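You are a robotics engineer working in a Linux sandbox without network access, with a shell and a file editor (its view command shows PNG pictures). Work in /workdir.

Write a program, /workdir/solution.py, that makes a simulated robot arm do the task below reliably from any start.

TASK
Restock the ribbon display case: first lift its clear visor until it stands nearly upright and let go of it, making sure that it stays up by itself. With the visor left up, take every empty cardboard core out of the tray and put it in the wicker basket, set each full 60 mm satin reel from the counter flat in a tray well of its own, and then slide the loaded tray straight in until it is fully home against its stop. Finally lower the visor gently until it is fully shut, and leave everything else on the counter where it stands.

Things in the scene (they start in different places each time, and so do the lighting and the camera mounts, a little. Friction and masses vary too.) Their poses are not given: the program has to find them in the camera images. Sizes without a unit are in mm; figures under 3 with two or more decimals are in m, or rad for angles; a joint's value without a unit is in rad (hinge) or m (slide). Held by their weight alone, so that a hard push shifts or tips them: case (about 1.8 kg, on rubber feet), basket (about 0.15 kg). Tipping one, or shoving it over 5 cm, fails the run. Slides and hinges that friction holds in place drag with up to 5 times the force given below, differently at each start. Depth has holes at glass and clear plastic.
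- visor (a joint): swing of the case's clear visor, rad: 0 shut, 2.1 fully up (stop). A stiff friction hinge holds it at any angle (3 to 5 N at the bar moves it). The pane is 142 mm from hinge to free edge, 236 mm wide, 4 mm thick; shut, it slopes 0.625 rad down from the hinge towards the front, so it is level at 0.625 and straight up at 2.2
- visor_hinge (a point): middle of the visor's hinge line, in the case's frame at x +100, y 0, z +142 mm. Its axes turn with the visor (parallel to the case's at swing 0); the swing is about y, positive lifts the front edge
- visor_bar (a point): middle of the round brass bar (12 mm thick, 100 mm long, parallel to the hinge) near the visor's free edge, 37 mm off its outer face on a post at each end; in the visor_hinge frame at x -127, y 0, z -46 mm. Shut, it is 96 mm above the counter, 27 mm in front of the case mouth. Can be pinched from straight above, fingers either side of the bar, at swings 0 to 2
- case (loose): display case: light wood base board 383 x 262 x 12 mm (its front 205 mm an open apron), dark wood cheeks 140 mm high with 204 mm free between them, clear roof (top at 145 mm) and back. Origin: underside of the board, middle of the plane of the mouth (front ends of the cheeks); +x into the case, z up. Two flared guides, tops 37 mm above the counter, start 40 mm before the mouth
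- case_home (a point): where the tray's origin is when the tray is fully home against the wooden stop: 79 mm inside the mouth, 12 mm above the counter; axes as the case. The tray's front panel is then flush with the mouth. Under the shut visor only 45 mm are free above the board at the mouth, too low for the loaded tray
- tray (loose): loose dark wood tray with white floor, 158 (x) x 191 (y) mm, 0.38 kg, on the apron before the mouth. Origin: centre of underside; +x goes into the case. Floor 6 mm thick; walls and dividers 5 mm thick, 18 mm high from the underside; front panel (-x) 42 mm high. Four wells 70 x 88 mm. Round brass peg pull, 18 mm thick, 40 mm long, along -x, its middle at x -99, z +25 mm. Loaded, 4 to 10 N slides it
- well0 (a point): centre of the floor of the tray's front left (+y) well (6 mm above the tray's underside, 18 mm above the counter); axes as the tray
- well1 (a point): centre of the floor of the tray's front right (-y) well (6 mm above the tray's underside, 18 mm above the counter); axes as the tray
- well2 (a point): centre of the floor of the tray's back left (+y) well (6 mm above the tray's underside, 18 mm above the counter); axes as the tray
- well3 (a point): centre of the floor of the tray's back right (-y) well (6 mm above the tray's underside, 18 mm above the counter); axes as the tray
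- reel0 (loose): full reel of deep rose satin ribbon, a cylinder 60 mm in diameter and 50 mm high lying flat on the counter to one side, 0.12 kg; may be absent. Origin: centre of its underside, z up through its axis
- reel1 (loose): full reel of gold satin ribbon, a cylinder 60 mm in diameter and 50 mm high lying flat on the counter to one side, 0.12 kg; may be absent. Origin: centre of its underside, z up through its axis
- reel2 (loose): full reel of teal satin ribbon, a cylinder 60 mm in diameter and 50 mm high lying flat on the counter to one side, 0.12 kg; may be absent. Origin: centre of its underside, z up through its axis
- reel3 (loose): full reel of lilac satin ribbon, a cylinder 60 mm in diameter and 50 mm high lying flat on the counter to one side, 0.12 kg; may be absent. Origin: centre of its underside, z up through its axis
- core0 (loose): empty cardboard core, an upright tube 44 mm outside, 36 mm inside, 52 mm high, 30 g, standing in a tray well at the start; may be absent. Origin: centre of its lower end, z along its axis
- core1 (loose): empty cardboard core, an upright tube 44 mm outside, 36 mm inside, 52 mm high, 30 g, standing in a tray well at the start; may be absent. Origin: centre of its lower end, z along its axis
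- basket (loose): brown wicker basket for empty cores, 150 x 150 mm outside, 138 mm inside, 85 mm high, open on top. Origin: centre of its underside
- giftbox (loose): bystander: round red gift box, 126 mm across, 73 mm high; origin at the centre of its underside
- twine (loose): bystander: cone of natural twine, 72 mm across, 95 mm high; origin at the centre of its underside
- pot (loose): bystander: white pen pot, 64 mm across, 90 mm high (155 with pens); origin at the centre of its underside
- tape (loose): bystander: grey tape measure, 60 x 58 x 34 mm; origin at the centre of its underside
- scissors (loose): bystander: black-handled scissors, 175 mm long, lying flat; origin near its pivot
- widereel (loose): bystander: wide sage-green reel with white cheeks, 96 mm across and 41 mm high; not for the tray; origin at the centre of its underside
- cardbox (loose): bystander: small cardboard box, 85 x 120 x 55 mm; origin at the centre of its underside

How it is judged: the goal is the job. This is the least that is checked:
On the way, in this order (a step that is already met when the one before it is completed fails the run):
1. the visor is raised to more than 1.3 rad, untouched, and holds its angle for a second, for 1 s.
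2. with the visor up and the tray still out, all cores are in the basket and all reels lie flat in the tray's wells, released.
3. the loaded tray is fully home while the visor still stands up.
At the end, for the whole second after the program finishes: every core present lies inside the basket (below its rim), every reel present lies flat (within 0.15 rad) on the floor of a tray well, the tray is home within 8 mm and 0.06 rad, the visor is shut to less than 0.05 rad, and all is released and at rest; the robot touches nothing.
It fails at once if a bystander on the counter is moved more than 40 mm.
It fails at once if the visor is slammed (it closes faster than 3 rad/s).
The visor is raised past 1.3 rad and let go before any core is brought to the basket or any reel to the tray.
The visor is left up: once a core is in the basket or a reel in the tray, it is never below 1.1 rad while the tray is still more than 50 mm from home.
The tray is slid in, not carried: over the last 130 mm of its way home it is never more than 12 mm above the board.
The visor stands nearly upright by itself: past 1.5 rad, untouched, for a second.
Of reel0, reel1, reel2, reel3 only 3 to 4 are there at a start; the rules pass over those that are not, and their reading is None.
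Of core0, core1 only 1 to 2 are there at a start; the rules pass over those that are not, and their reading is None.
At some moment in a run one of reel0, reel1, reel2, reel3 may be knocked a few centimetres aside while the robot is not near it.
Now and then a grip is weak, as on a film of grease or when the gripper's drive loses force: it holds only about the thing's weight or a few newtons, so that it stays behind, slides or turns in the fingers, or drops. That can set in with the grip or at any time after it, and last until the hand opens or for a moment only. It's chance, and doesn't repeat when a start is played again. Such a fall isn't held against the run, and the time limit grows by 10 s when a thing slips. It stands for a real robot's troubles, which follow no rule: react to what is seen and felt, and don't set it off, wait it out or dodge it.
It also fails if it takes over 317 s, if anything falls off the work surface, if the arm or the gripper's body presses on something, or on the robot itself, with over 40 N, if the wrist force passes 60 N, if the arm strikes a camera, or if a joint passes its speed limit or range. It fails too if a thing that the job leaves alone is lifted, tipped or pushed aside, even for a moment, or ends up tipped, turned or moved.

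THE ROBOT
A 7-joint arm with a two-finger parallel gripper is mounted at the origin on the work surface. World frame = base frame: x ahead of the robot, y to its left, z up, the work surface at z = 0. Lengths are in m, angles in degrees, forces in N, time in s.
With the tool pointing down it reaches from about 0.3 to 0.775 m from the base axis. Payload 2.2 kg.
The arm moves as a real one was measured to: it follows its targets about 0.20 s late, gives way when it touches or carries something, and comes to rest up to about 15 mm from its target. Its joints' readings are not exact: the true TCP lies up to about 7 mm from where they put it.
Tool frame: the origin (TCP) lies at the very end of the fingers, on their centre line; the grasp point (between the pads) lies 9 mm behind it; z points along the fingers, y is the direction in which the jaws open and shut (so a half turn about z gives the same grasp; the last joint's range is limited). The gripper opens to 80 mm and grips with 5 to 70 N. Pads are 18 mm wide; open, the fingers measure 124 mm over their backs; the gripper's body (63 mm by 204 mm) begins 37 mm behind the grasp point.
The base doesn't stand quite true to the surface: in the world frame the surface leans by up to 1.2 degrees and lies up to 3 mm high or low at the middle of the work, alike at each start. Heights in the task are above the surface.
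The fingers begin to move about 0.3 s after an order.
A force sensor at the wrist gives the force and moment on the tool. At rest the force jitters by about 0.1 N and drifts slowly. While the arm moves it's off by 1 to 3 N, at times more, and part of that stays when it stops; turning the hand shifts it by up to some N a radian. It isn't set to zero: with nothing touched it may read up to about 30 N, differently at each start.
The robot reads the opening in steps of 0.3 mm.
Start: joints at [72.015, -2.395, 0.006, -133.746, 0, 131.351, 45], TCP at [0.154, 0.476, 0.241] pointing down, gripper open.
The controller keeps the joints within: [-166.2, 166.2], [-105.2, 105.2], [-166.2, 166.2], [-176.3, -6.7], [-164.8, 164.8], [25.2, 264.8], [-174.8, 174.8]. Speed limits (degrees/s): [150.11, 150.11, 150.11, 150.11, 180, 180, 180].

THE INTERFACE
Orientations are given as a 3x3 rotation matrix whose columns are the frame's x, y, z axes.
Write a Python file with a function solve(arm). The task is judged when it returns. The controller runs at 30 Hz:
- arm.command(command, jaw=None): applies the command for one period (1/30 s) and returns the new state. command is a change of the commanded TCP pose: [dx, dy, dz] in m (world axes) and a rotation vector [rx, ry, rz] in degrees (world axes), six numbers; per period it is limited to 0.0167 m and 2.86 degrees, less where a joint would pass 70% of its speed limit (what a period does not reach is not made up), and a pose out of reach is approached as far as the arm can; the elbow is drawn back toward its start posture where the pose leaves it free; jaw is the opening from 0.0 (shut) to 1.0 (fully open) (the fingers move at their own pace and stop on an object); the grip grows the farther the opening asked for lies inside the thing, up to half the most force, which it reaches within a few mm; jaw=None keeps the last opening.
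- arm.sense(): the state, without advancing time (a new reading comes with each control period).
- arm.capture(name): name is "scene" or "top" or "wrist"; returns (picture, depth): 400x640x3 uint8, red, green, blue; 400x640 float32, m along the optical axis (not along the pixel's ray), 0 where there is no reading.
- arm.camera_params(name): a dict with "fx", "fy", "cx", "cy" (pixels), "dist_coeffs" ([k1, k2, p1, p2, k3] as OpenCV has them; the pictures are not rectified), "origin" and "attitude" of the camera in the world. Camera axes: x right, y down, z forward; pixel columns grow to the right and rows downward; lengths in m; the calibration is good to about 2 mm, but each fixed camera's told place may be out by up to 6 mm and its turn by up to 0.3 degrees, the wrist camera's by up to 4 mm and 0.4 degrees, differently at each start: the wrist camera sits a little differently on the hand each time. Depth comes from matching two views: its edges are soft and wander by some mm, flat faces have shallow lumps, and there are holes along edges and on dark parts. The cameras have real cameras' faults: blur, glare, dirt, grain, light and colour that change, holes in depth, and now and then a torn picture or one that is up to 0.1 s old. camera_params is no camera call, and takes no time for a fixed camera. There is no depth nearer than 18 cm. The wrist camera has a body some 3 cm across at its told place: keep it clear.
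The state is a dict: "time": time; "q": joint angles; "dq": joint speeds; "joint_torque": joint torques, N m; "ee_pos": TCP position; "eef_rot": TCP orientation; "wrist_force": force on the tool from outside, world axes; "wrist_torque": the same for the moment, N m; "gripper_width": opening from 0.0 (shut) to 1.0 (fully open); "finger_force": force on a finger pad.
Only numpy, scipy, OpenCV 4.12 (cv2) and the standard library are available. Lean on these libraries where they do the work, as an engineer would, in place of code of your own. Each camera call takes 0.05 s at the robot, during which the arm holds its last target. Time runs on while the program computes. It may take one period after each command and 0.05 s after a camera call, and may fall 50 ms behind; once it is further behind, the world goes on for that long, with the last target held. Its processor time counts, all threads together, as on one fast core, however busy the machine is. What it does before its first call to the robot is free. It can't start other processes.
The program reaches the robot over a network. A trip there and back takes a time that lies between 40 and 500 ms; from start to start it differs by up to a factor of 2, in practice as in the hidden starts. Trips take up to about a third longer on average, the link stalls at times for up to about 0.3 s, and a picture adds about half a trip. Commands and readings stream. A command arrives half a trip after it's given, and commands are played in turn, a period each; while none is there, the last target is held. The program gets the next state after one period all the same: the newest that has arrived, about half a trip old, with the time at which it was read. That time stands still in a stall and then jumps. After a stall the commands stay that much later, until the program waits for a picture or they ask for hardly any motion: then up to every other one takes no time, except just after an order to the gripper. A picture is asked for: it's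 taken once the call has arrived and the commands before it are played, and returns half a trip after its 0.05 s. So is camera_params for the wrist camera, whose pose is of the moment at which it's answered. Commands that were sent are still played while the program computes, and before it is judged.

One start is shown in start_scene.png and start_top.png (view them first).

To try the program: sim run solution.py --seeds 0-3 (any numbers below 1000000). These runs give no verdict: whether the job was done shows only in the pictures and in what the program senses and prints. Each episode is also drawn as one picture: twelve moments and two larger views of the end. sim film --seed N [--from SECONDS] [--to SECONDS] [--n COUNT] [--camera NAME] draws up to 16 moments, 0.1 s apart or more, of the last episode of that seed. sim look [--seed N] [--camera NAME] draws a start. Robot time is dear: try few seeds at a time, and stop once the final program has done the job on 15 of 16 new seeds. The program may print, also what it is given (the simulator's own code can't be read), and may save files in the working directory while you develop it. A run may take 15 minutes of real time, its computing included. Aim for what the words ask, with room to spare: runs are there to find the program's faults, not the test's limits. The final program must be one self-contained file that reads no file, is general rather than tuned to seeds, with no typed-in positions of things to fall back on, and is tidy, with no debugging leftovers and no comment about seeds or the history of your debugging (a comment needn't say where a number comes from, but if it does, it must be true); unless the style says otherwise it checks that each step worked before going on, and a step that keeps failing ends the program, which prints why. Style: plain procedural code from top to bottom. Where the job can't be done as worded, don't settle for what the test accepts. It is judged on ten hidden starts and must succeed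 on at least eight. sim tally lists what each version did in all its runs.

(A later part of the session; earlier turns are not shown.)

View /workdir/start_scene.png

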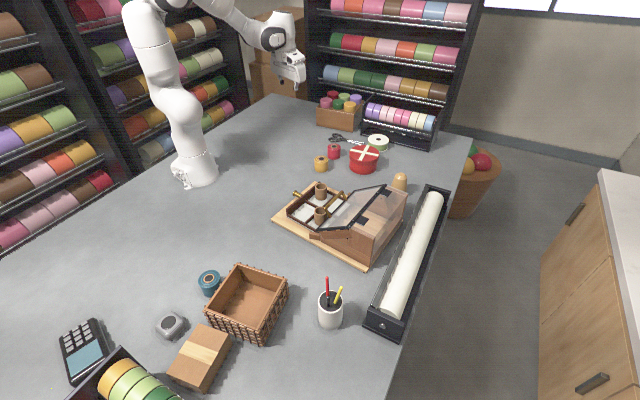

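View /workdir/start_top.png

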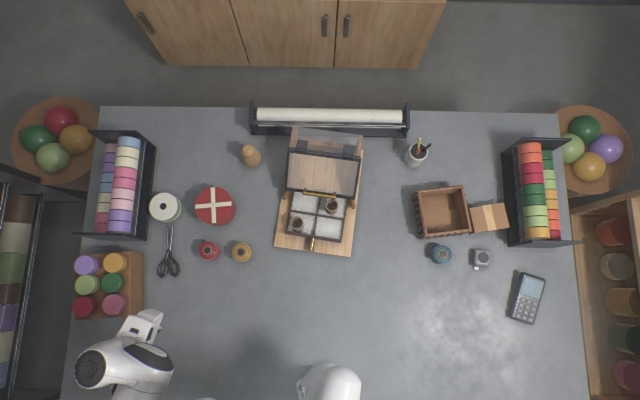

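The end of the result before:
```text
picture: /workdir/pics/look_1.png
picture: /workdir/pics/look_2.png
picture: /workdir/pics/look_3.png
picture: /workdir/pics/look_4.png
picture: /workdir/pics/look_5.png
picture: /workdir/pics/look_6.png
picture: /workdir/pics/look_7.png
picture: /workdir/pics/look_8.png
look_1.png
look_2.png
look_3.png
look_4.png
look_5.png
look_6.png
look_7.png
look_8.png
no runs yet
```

```bash
cd /workdir; for s in 6 7 8 9 10 11; do sim look --seed $s --camera top; done; python3 -c "
import cv2,numpy as np
ims=[cv2.imread(f'pics/look_{i}.png') for i in [1,2,3,4,5,6,9,10,11,12,13,14]]
print(ims[0].shape)
cv2.imwrite('m.png',np.vstack([np.hstack(ims[i:i+3]) for i in range(0,12,3)]))"
```

View /workdir/m.png

View /workdir/pics/look_7.png

```text
picture: /workdir/pics/look_9.png
picture: /workdir/pics/look_10.png
picture: /workdir/pics/look_11.png
picture: /workdir/pics/look_12.png
picture: /workdir/pics/look_13.png
picture: /workdir/pics/look_14.png
(400, 640, 3)
```

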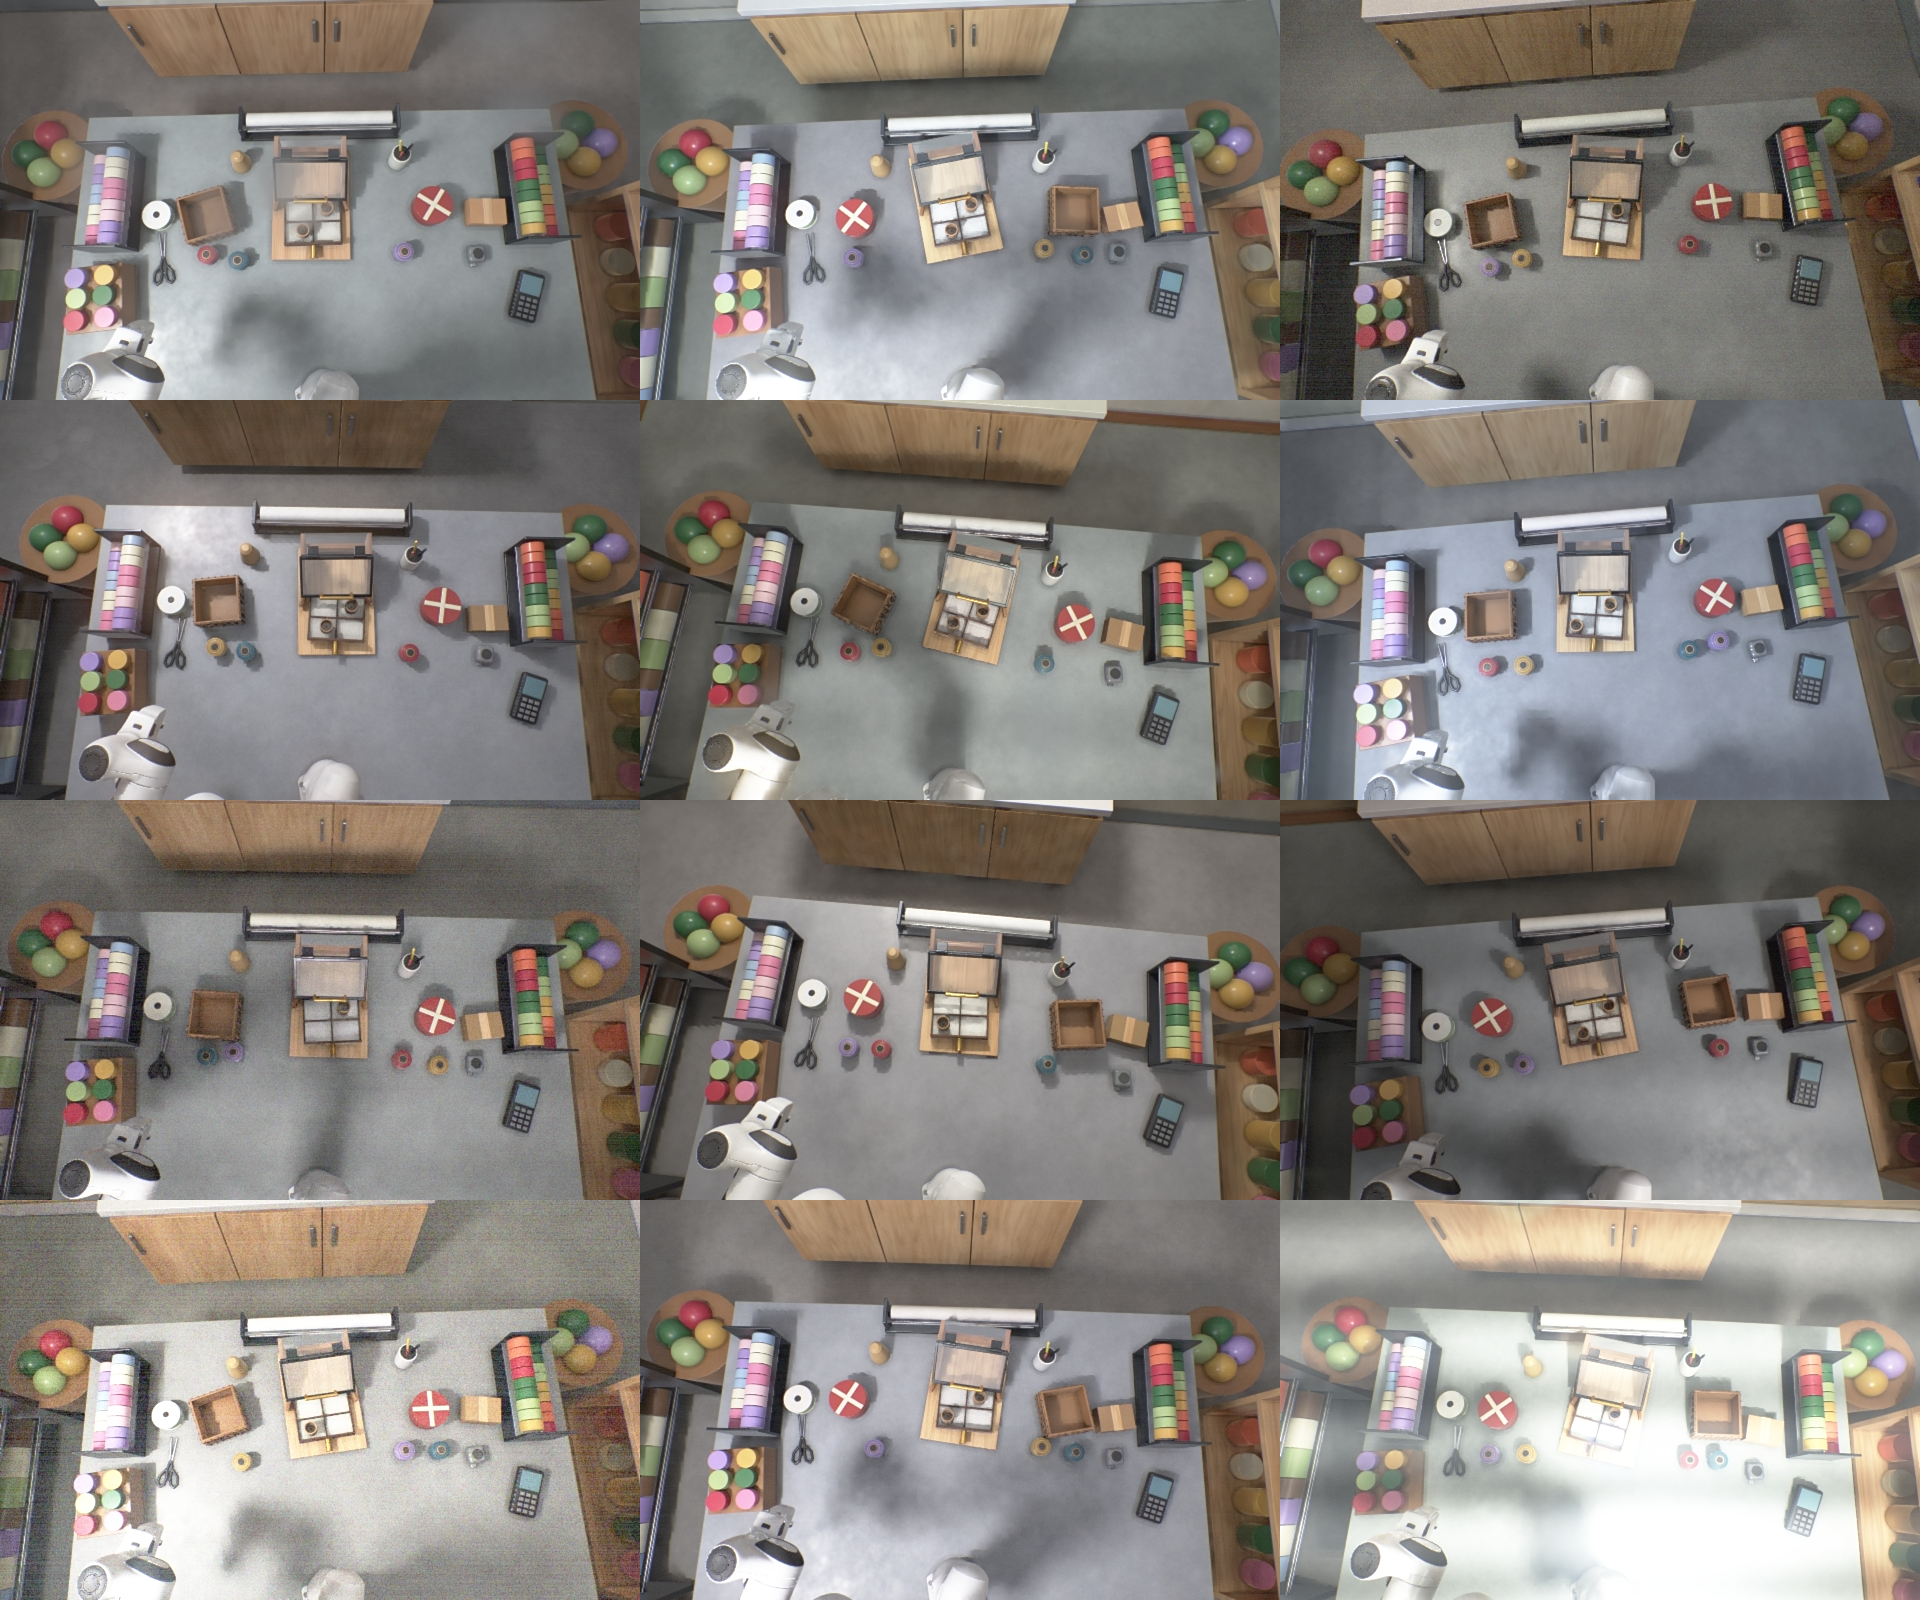

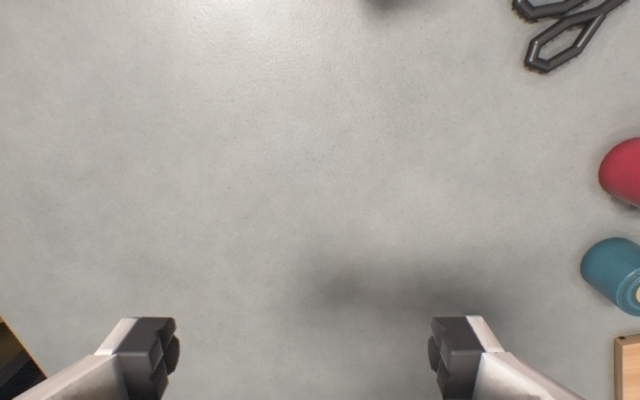

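```bash
cd /workdir; mkdir -p data; cat > probe.py <<'E'
import numpy as np, pickle, time, os
from scipy.spatial.transform import Rotation as Rot
def solve(arm):
    D={'shots':[], 'log':[]}
    s=arm.sense(); P=np.array(s['ee_pos']); R=np.array(s['eef_rot'])
    print(s)
    def shot(n,tag):
        t0=arm.sense()['time']
        im,d=arm.capture(n); t1=arm.sense()['time'];cp=arm.camera_params(n); s=arm.sense()
        D['shots'].append(dict(n=n,tag=tag,im=im,d=d,cp=cp,s=s)); print(tag,n,t0,t1,s['time'],np.round(s['ee_pos']-P,4))
    def cmd(c,jaw=None):
        s=arm.command(c,jaw); D['log'].append((P.copy(),R.copy(),s)); return s
    def move(p,yaw,pitch=0,T=2.0,jaw=None):
        nonlocal P,R
        R1=Rot.from_euler('z',yaw,degrees=True).as_matrix()@Rot.from_euler('y',pitch,degrees=True).as_matrix()@np.diag([1,-1,-1.])
        rv=Rot.from_matrix(R1@R.T).as_rotvec(); dp=np.array(p)-P
        n=int(T*30); u=np.linspace(0,1,n+1); u=u**3*(10-15*u+6*u*u)
        for d in np.diff(u):
            P=P+dp*d; R=Rot.from_rotvec(rv*d).as_matrix()@R
            cmd(np.r_[dp*d,np.degrees(rv*d)],jaw)
        for i in range(30): cmd(np.zeros(6))
    for n in ['top','top','top','scene','wrist']: shot(n,'start')
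    move([0.36,0.33,0.25],0); shot('wrist','L')
    move([0.42,0.0,0.30],0); shot('wrist','C30');shot('top','C30')
    move([0.42,0.0,0.20],0,T=1); shot('wrist','C20');shot('wrist','C20')
    move([0.42,0.0,0.20],0,T=.5,jaw=0.3); shot('wrist','C20j')
    move([0.42,0.0,0.20],0,T=.5,jaw=0.0); shot('wrist','C20c')
    move([0.52,0.0,0.25],0,T=1,jaw=1); shot('wrist','C52')
    move([0.40,-0.33,0.25],0); shot('wrist','R')
    move([0.40,-0.33,0.16],0,T=1); shot('wrist','Rlow')
    print(D['shots'][0]['cp'],D['shots'][3]['cp'],D['shots'][4]['cp'])
    pickle.dump(D,open(f'/workdir/data/probe_{time.time_ns()}_{np.random.randint(1e6)}.pkl','wb'))
E
time sim run probe.py --seeds 1; ls data
```

```text
seed 1: ran (22.3 s, 0.07 s of it while the program computed)
  peaks (forces smoothed over 0.04 s; joint_speed as a share of its limit): {'wrist_N': 1.03, 'joint_speed': 0.25}
  printed:
    {'time': 0.0, 'q': array([ 7.20151800e+01, -2.36730195e+00,  5.85927033e-03, -1.33704288e+02,
            1.78801927e-04,  1.31342612e+02,  4.49998183e+01]), 'dq': array([-0.04162218,  0.01045216,  0.04722436,  0.03794996,  0.02185063,
            0.03061559,  0.01706909]), 'joint_torque': array([-3.17637657e-01, -2.63899284e+01, -3.12097657e-01,  2.09160827e+01,
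            5.06426974e-01,  2.30407046e+00,  3.36416894e-03]), 'ee_pos': array([0.15439894, 0.47578515, 0.24126397]), 'eef_rot': array([[ 3.08667868e-01,  9.51169883e-01,  3.21011823e-05],
           [ 9.51169878e-01, -3.08667869e-01,  9.28265178e-05],
           [ 9.82023916e-05,  1.88111438e-06, -9.99999995e-01]]), 'wrist_force': array([  2.28174412, -14.29520891,  -6.51693861]), 'wrist_torque': array([-0.16227764,  0.03480888, -0.15714459]), 'finger_force': 0.0, 'gripper_width': 0.9999503105590062}
    start top 0.0 0.1083 0.1083 [ 0. -0. -0.]
    start top 0.1083 0.25 0.25 [-0.  0.  0.]
    start top 0.25 0.4083 0.4083 [ 0. -0.  0.]
    start scene 0.4083 0.55 0.55 [ 0. -0. -0.]
    start wrist 0.55 0.675 0.75 [ 0. -0.  0.]
    L wrist 3.75 3.9333 3.9917 [-0.0003 -0.0003 -0.0058]
    C30 wrist 6.9917 7.1333 7.2083 [ 0.0025 -0.0017 -0.0023]
    C30 top 7.2083 7.35 7.35 [ 0.0024 -0.0019 -0.0021]
    C20 wrist 9.3583 9.5083 9.5667 [ 0.0001 -0.0015 -0.0003]
    C20 wrist 9.5667 9.7 9.7667 [ 0.0001 -0.0016 -0.0003]
    C20j wrist 11.275 11.425 11.5 [ 0.0002 -0.0014  0.0001]
    C20c wrist 13.0 13.15 13.2083 [ 0.0002 -0.0014  0.0002]
    C52 wrist 15.2167 15.3583 15.425 [-0.0015 -0.002  -0.003 ]
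    R wrist 18.425 18.625 18.6917 [-0.0022  0.0011 -0.0019]
    Rlow wrist 20.6917 20.8417 20.9 [ 0.0003  0.0001 -0.0017]
    {'fx': 392.82, 'fy': 392.22, 'cx': 321.86, 'cy': 203.25, 'dist_coeffs': array([-0.05363,  0.0599 ,  0.00045,  0.00134, -0.0205 ]), 'origin': array([0.31595265, 0.024111  , 1.34666768]), 'attitude': array([[-3.76793029e-02, -9.76618672e-01,  2.11651221e-01],
           [-9.99289788e-01,  3.67321133e-02, -8.40663673e-03],
           [ 4.35681754e-04, -2.11817660e-01, -9.77309106e-01]])} {'fx': 306.4, 'fy': 306.4, 'cx': 319.5, 'cy': 199.5, 'dist_coeffs': array([0., 0., 0., 0., 0.]), 'origin': array([ 0.92556207, -0.6697675 ,  0.75794692]), 'attitude': array([[ 0.89563337,  0.28201754, -0.34395782],
           [ 0.4446914 , -0.5842719 ,  0.67887842],
           [-0.00950927, -0.76098125, -0.64870418]])} {'fx': 360.7111111111111, 'fy': 361.6666666666667, 'cx': 319.5, 'cy': 199.5, 'dist_coeffs': array([-0.06652,  0.06   ,  0.     ,  0.     ,  0.     ]), 'origin': array([0.18477027, 0.54742448, 0.33301366]), 'attitude': array([[ 0.95120321, -0.28762002, -0.11174603],
           [-0.30856364, -0.88776691, -0.34155293],
           [-0.00096696,  0.359367  , -0.93319581]])}
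seed 1 drawn, picture: /workdir/pics/film_1_1.png
1 run
probe_1799217943884698199_102514.pkl

real	0m25.265s
user	0m0.035s
sys	0m0.008s
```

```bash
cd /workdir; mv data/probe_* data/p1.pkl; cat > v.py <<'E'
import pickle,numpy as np,cv2
np.set_printoptions(precision=4,suppress=True,linewidth=150)
D=pickle.load(open('data/p1.pkl','rb'))
rows=[]
for h in D['shots']:
    if h['n']=='wrist':
        s=h['s'];R=s['eef_rot'];print(h['tag'],R.T@(h['cp']['origin']-s['ee_pos']),(R.T@h['cp']['attitude'])[:,2], s['gripper_width'],s['wrist_force'],s['q'].round(0))
    if (h['n'],h['tag']) in [('wrist',t) for t in ['L','C30','C20c','C52','R','Rlow']]:
        d=cv2.applyColorMap(np.clip((h['d']-.15)/.35*255,0,255).astype('u1'),cv2.COLORMAP_TURBO); d[h['d']==0]=0
        rows.append(np.hstack([h['im'][...,::-1],d]))
cv2.imwrite('m.png',np.vstack(rows[:3]));cv2.imwrite('m2.png',np.vstack(rows[3:]))
for P,R,s in D['log'][::6][:45]: print(round(s['time'],2),P,(s['ee_pos']-P),s['wrist_force'])
E
python3 v.py
```

View /workdir/m.png

View /workdir/m2.png

View /workdir/pics/film_1_1.png

```text
start [ 0.0775  0.0068 -0.0917] [-0.3595 -0.0009  0.9332] 0.9999503105590062 [  2.288  -14.1242  -6.6412] [  72.   -2.    0. -134.    0.  131.   45.]
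L [ 0.0775  0.0068 -0.0917] [-0.3595 -0.0009  0.9332] 0.9999503105590062 [  1.3501 -13.9091  -6.598 ] [  50.   -5.   -7. -136.    0.  131.   87.]
C30 [ 0.0775  0.0068 -0.0917] [-0.3595 -0.0009  0.9331] 0.9999503105590062 [  1.4969 -14.2023  -6.5776] [  14.  -21.  -14. -144.   -7.  124.   51.]
C20 [ 0.0775  0.0068 -0.0917] [-0.3595 -0.0009  0.9332] 0.9999503105590062 [  1.4456 -14.15    -6.2991] [   7.  -11.   -7. -150.   -4.  139.   48.]
C20 [ 0.0775  0.0068 -0.0917] [-0.3595 -0.0009  0.9332] 0.9999503105590062 [  1.499  -14.0915  -6.2546] [   7.  -11.   -7. -150.   -4.  139.   48.]
C20j [ 0.0775  0.0068 -0.0917] [-0.3595 -0.0009  0.9332] 0.2991304347826087 [  1.5797 -14.1471  -6.4034] [   5.  -11.   -5. -150.   -3.  139.   48.]
C20c [ 0.0775  0.0068 -0.0917] [-0.3595 -0.0009  0.9332] 0.004273291925465839 [  1.5138 -14.224   -6.1858] [   3.  -11.   -3. -150.   -3.  139.   47.]
C52 [ 0.0775  0.0068 -0.0917] [-0.3595 -0.0009  0.9332] 0.9999503105590062 [  1.5731 -14.0403  -6.5267] [   2.   -0.   -2. -130.   -2.  131.   47.]
R [ 0.0775  0.0068 -0.0917] [-0.3595 -0.0009  0.9332] 0.9999503105590062 [  1.5602 -14.1255  -6.4017] [ -28.   -1.  -11. -131.   -2.  130.    7.]
Rlow [ 0.0775  0.0068 -0.0917] [-0.3595 -0.0008  0.9332] 0.9999503105590062 [  1.5135 -14.6506  -6.6049] [ -34.    9.   -6. -133.   -0.  141.    6.]
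0.78 [0.1544 0.4758 0.2413] [ 0.  0. -0.] [  2.2709 -14.2607  -6.6603]
0.98 [0.1571 0.4739 0.2414] [-0.0027  0.0019 -0.0001] [  2.2314 -14.2232  -6.5719]
1.18 [0.1691 0.4654 0.2419] [-0.0138  0.0101 -0.0006] [  1.565  -14.0146  -6.9046]
1.38 [0.1926 0.4487 0.2429] [-0.0269  0.0229 -0.002 ] [  2.4662 -13.4173  -5.9197]
1.57 [0.2257 0.4253 0.2443] [-0.0384  0.0354 -0.0057] [  1.515  -12.8321  -7.62  ]
1.77 [0.2636 0.3983 0.2459] [-0.0479  0.0447 -0.008 ] [  0.7709 -13.3891  -6.8154]
1.98 [0.3006 0.3721 0.2475] [-0.0495  0.0465 -0.0078] [  1.6631 -13.4024  -6.1358]
2.17 [0.3309 0.3507 0.2488] [-0.0405  0.0395 -0.0069] [  3.7011 -12.7565  -6.9913]
2.38 [0.3506 0.3367 0.2496] [-0.0274  0.0269 -0.0071] [  2.0983 -13.9388  -5.7421]
2.58 [0.359  0.3307 0.25  ] [-0.0142  0.0125 -0.0075] [  2.1121 -13.5732  -6.9139]
2.77 [0.36 0.33 0.25] [-0.0041  0.0026 -0.0068] [  1.4234 -14.4111  -5.9464]
2.98 [0.36 0.33 0.25] [-0.0004 -0.0003 -0.0061] [  1.2133 -14.2039  -6.5784]
3.17 [0.36 0.33 0.25] [-0.0004 -0.0002 -0.006 ] [  1.4439 -14.0854  -6.527 ]
3.38 [0.36 0.33 0.25] [-0.0006 -0.     -0.006 ] [  1.3991 -14.1366  -6.5311]
3.58 [0.36 0.33 0.25] [-0.0004 -0.0002 -0.0059] [  1.3684 -14.0264  -6.7143]
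4.03 [0.36 0.33 0.25] [-0.0003 -0.0003 -0.0058] [  1.2127 -13.9734  -6.6248]
4.22 [0.3608 0.3256 0.2507] [-0.0011  0.004  -0.0064] [  1.3589 -13.9649  -6.5749]
4.42 [0.3643 0.3064 0.2536] [-0.0032  0.0218 -0.0094] [  1.046  -14.2195  -6.3067]
4.62 [0.3711 0.2687 0.2593] [-0.0043  0.0506 -0.014 ] [  1.6057 -13.3418  -6.3022]
4.83 [0.3808 0.2156 0.2673] [-0.0028  0.0728 -0.0173] [  1.4936 -12.7533  -7.1489]
5.02 [0.3919 0.1547 0.2766] [-0.0013  0.0852 -0.0189] [  1.1306 -14.5341  -5.4968]
5.22 [0.4027 0.0954 0.2855] [ 0.0004  0.0803 -0.0172] [  1.832  -12.7424  -6.3515]
5.42 [0.4115 0.0468 0.2929] [ 0.0013  0.0656 -0.0139] [  1.4501 -14.8783  -7.7004]
5.62 [0.4172 0.0152 0.2977] [ 0.0021  0.044  -0.0101] [  1.0318 -14.1548  -6.2213]
5.83 [0.4197 0.0017 0.2997] [ 0.002   0.022  -0.0084] [  1.1683 -14.6478  -6.6598]
6.02 [ 0.42 -0.    0.3 ] [ 0.0025  0.0069 -0.0078] [  1.3642 -14.1475  -6.6307]
6.22 [ 0.42 -0.    0.3 ] [ 0.0027  0.0016 -0.007 ] [  1.2193 -14.0317  -6.4067]
6.42 [ 0.42 -0.    0.3 ] [ 0.0027  0.0014 -0.0057] [  1.2164 -13.8742  -6.4443]
6.62 [ 0.42 -0.    0.3 ] [ 0.0027  0.0004 -0.0046] [  1.4995 -13.9181  -6.7629]
6.83 [ 0.42 -0.    0.3 ] [ 0.0027 -0.0011 -0.0037] [  1.4919 -13.9236  -6.6587]
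7.38 [ 0.42 -0.    0.3 ] [ 0.0024 -0.0019 -0.0021] [  1.5313 -14.1273  -6.4541]
7.59 [ 0.42   -0.      0.2913] [ 0.0024 -0.0018  0.0066] [  1.4401 -14.1961  -6.5458]
7.79 [ 0.42   -0.      0.2624] [ 0.0017 -0.0018  0.0331] [  1.2564 -14.6187  -5.0545]
7.98 [ 0.42   -0.      0.2262] [ 0.0006 -0.0017  0.0507] [  1.2657 -14.1455  -4.7657]
8.19 [ 0.42   -0.      0.2035] [-0.0004 -0.0013  0.0359] [  1.3969 -13.1777  -7.4197]
8.39 [0.42 0.   0.2 ] [-0.001  -0.0012  0.0101] [  1.3928 -14.2561  -6.8461]
8.59 [0.42 0.   0.2 ] [-0.0003 -0.0014 -0.0005] [  1.4762 -13.9678  -7.0132]
8.79 [0.42 0.   0.2 ] [ 0.     -0.0015 -0.0007] [  1.4616 -13.9701  -6.4254]
8.99 [0.42 0.   0.2 ] [ 0.0001 -0.0016 -0.0006] [  1.343  -13.9965  -6.4156]
9.18 [0.42 0.   0.2 ] [ 0.0001 -0.0015 -0.0005] [  1.4752 -14.1541  -6.3403]
9.8 [0.42 0.   0.2 ] [ 0.0001 -0.0016 -0.0003] [  1.3109 -14.1009  -6.2316]
10.0 [0.42 0.   0.2 ] [ 0.0001 -0.0015 -0.0003] [  1.4217 -14.0466  -6.4147]
10.2 [0.42 0.   0.2 ] [ 0.0001 -0.0014 -0.0002] [  1.5163 -14.1688  -6.2083]
10.41 [0.42 0.   0.2 ] [ 0.0001 -0.0015 -0.0002] [  1.4401 -14.0666  -6.2592]
10.61 [0.42 0.   0.2 ] [ 0.0002 -0.0015 -0.0001] [  1.5116 -14.0519  -6.3309]
```

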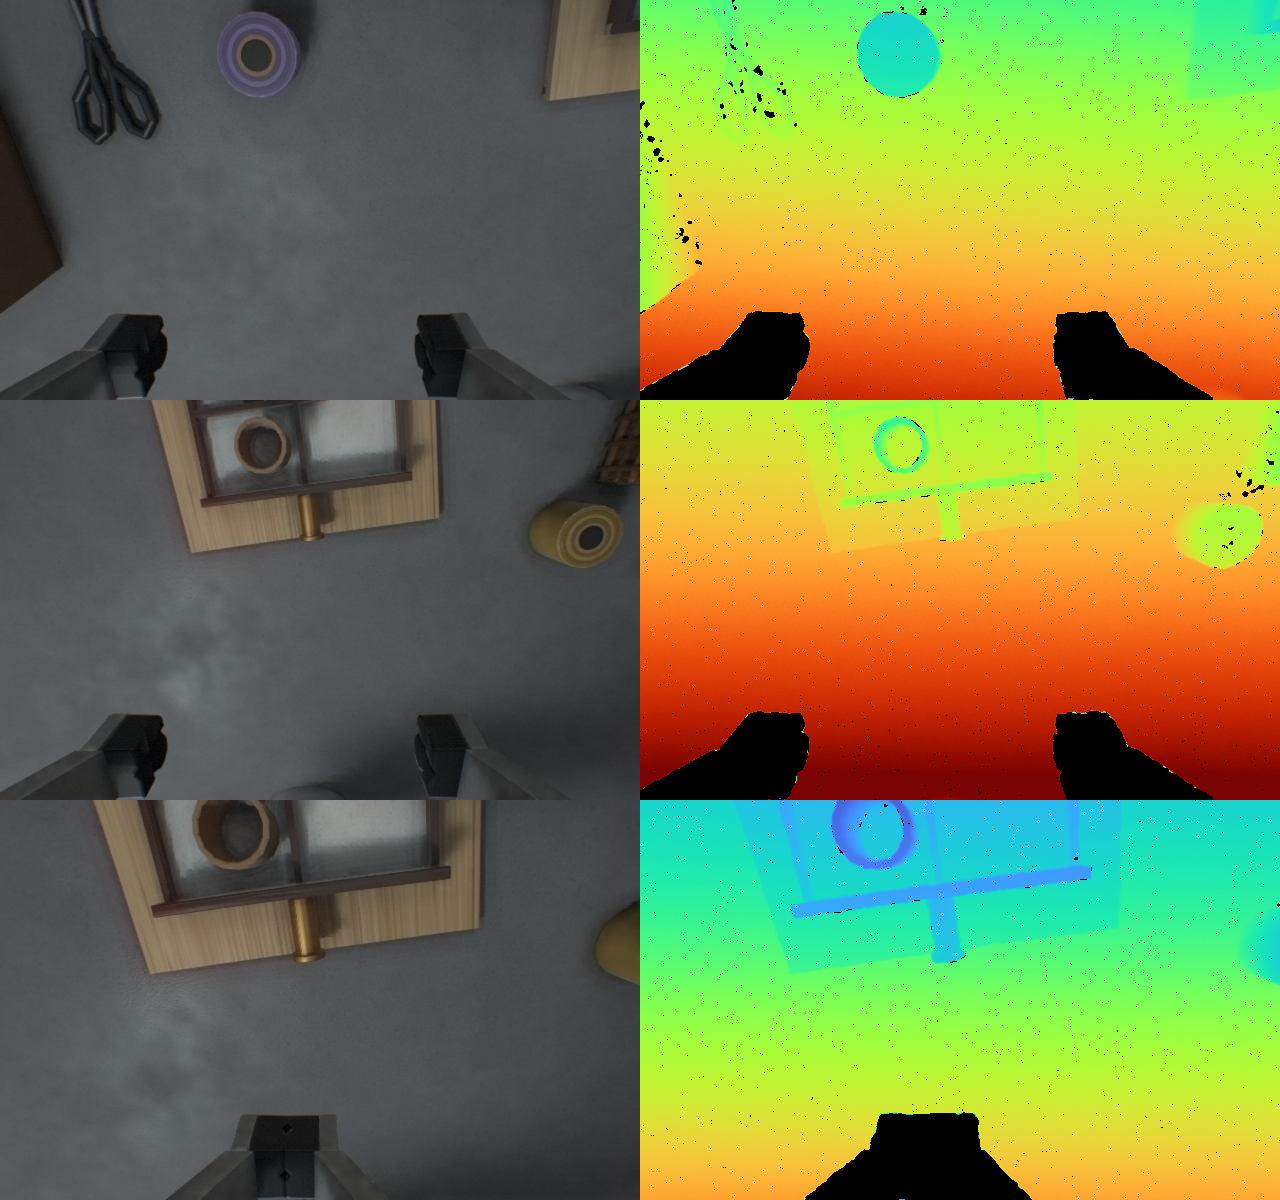

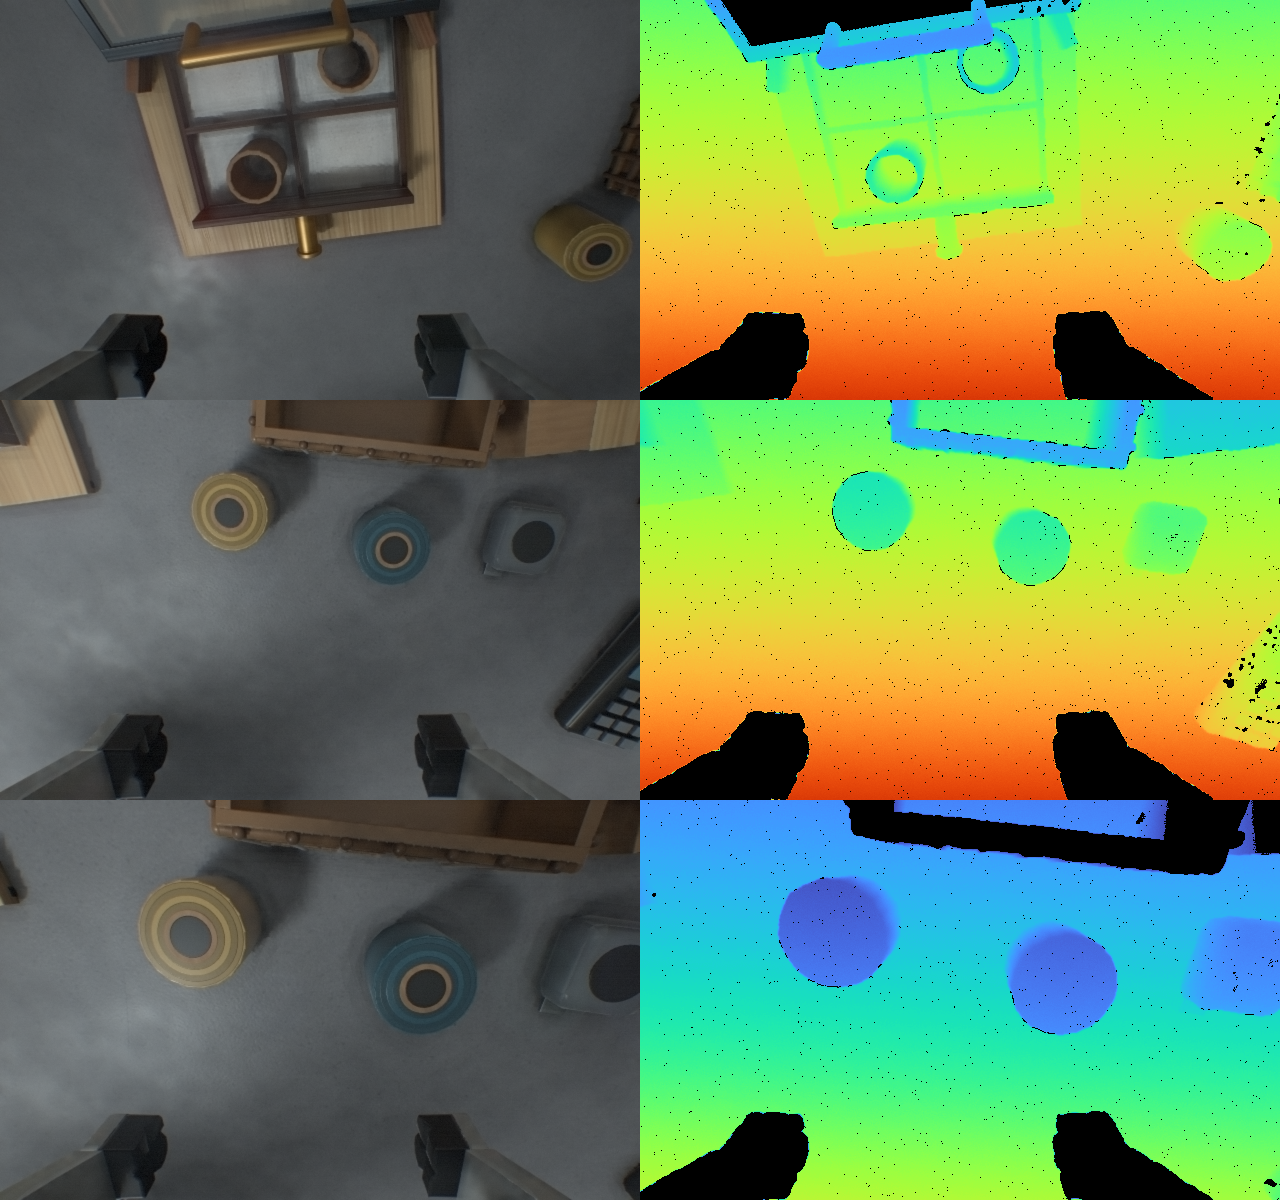

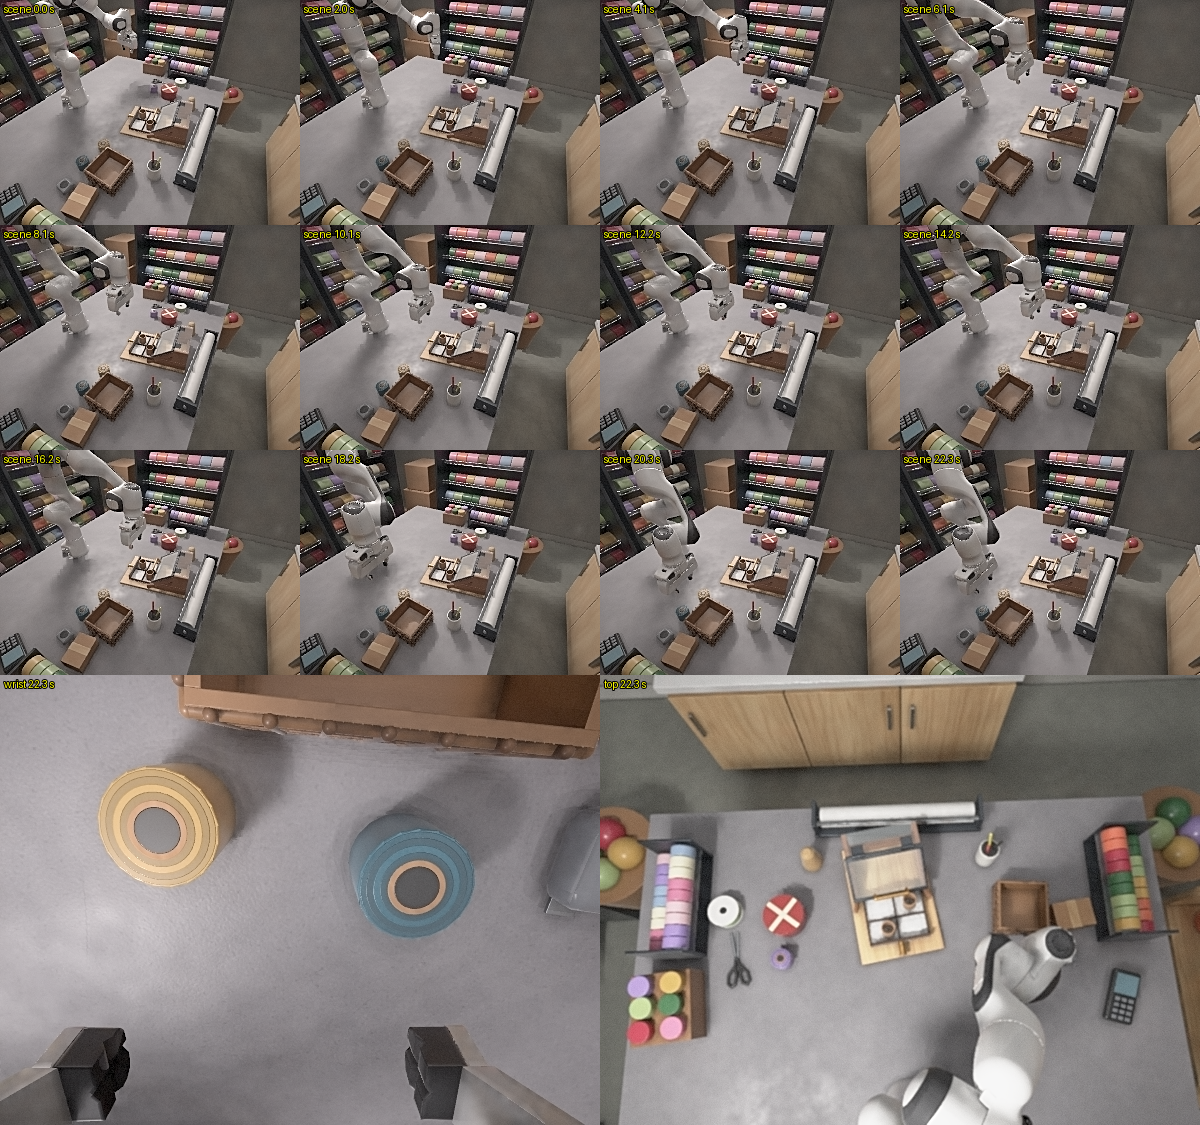

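```bash
cd /workdir; cat > u.py <<'E'
import pickle,numpy as np,cv2
np.set_printoptions(precision=4,suppress=True,linewidth=150)
def cloud(h):
    cp=h['cp'];K=np.array([[cp['fx'],0,cp['cx']],[0,cp['fy'],cp['cy']],[0,0,1]])
    uv=np.stack(np.meshgrid(np.arange(640.),np.arange(400.)),-1).reshape(-1,1,2)
    r=cv2.undistortPoints(uv,K,np.array(cp['dist_coeffs'])).reshape(-1,2)
    d=h['d'].ravel();ok=d>0
    P=(np.c_[r,np.ones(len(r))]*d[:,None])@cp['attitude'].T+cp['origin']
    return P[ok],h['im'].reshape(-1,3)[ok]
def hmap(P,C,x0,x1,y0,y1,res,zmax=.15,zmin=-.01,k=1):
    H=int((x1-x0)/res);W=int((y1-y0)/res)
    i=((x1-P[:,0])/res).astype(int);j=((y1-P[:,1])/res).astype(int);ok=(i>=0)&(i<H)&(j>=0)&(j<W)
    o=np.argsort(P[ok,2]);Z=np.full((H,W),-1.);I=np.zeros((H,W,3),'u1')
    Z[i[ok][o],j[ok][o]]=P[ok,2][o];I[i[ok][o],j[ok][o]]=C[ok][o][:,::-1]
    z=cv2.applyColorMap(np.clip((Z-zmin)/(zmax-zmin)*255,0,255).astype('u1'),cv2.COLORMAP_TURBO);z[Z==-1]=0
    f=lambda a:cv2.resize(a,None,fx=k,fy=k,interpolation=cv2.INTER_NEAREST)
    return f(z),f(I)
E
cat > v.py <<'E'
from u import *
D=pickle.load(open('data/p1.pkl','rb'))
S=D['shots']
rows=[]
for h in [S[0],S[3]]:
    rows.append(hmap(*cloud(h),.2,.95,-.7,.7,.004,k=4)[0])
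cv2.imwrite('m.png',np.vstack(rows))
for h in S:
    P,C=cloud(h); m=(abs(P[:,2])<.02)&(P[:,0]>.2)&(P[:,0]<.8)&(abs(P[:,1])<.6); Q=P[m]
    A=np.c_[Q[:,0]-.5,Q[:,1],np.ones(len(Q))];w=np.ones(len(Q),bool)
    for t in [.01,.005,.004,.003,.003]:
        c=np.linalg.lstsq(A[w],Q[w,2],rcond=None)[0];r=Q[:,2]-A@c;w=abs(r)<t
    print(h['n'],h['tag'],c,r[w].std(),w.mean())
ims=[hmap(*cloud(h),.4,.7,-.2,.2,.001,zmax=.1)[0] for h in S if h['tag'] in('C30','C20','C52') and h['n']=='wrist']
cv2.imwrite('m2.png',cv2.resize(np.vstack([np.hstack(ims[:2]),np.hstack(ims[2:])]),None,fx=2,fy=2))
E
python3 v.py
```

View /workdir/m.png

View /workdir/m2.png

```text
top start [-0.0138 -0.0043 -0.0033] 0.0016246209794873484 0.5964645113493713
top start [-0.0142 -0.0046 -0.0033] 0.0016251987799923184 0.5921732507153591
top start [-0.0139 -0.0047 -0.0033] 0.0016210707778150121 0.5942268041237113
scene start [-0.0129 -0.0065  0.0009] 0.0015403557057510633 0.693190166713761
wrist start [ 0.0021 -0.0073  0.0068] 0.0007516111373507281 0.9423427047167414
wrist L [ 0.0022 -0.0134  0.006 ] 0.0007582371488079961 0.9229724717958534
wrist C30 [-0.0051 -0.0237  0.0031] 0.0007960648296024666 0.8927081102667539
top C30 [-0.0146 -0.0048 -0.0033] 0.0016265067418116186 0.6059336158864708
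wrist C20 [-0.0062 -0.0212  0.003 ] 0.000686520632760654 0.8531793935266867
wrist C20 [-0.0062 -0.0212  0.0029] 0.0006880657589027772 0.851979212851737
wrist C20j [-0.0064 -0.0212  0.0029] 0.0006869983746918163 0.8541901733511129
wrist C20c [-0.0065 -0.0213  0.0029] 0.0006890834619666851 0.8545918106663669
wrist C52 [-0.0061 -0.0238  0.0023] 0.0007343643766402364 0.8510169732340951
wrist R [-0.0196 -0.0266 -0.0038] 0.0007432043894259926 0.9042486742810524
wrist Rlow [-0.0181 -0.0244 -0.0027] 0.0006602273789674157 0.9564227536255508
```

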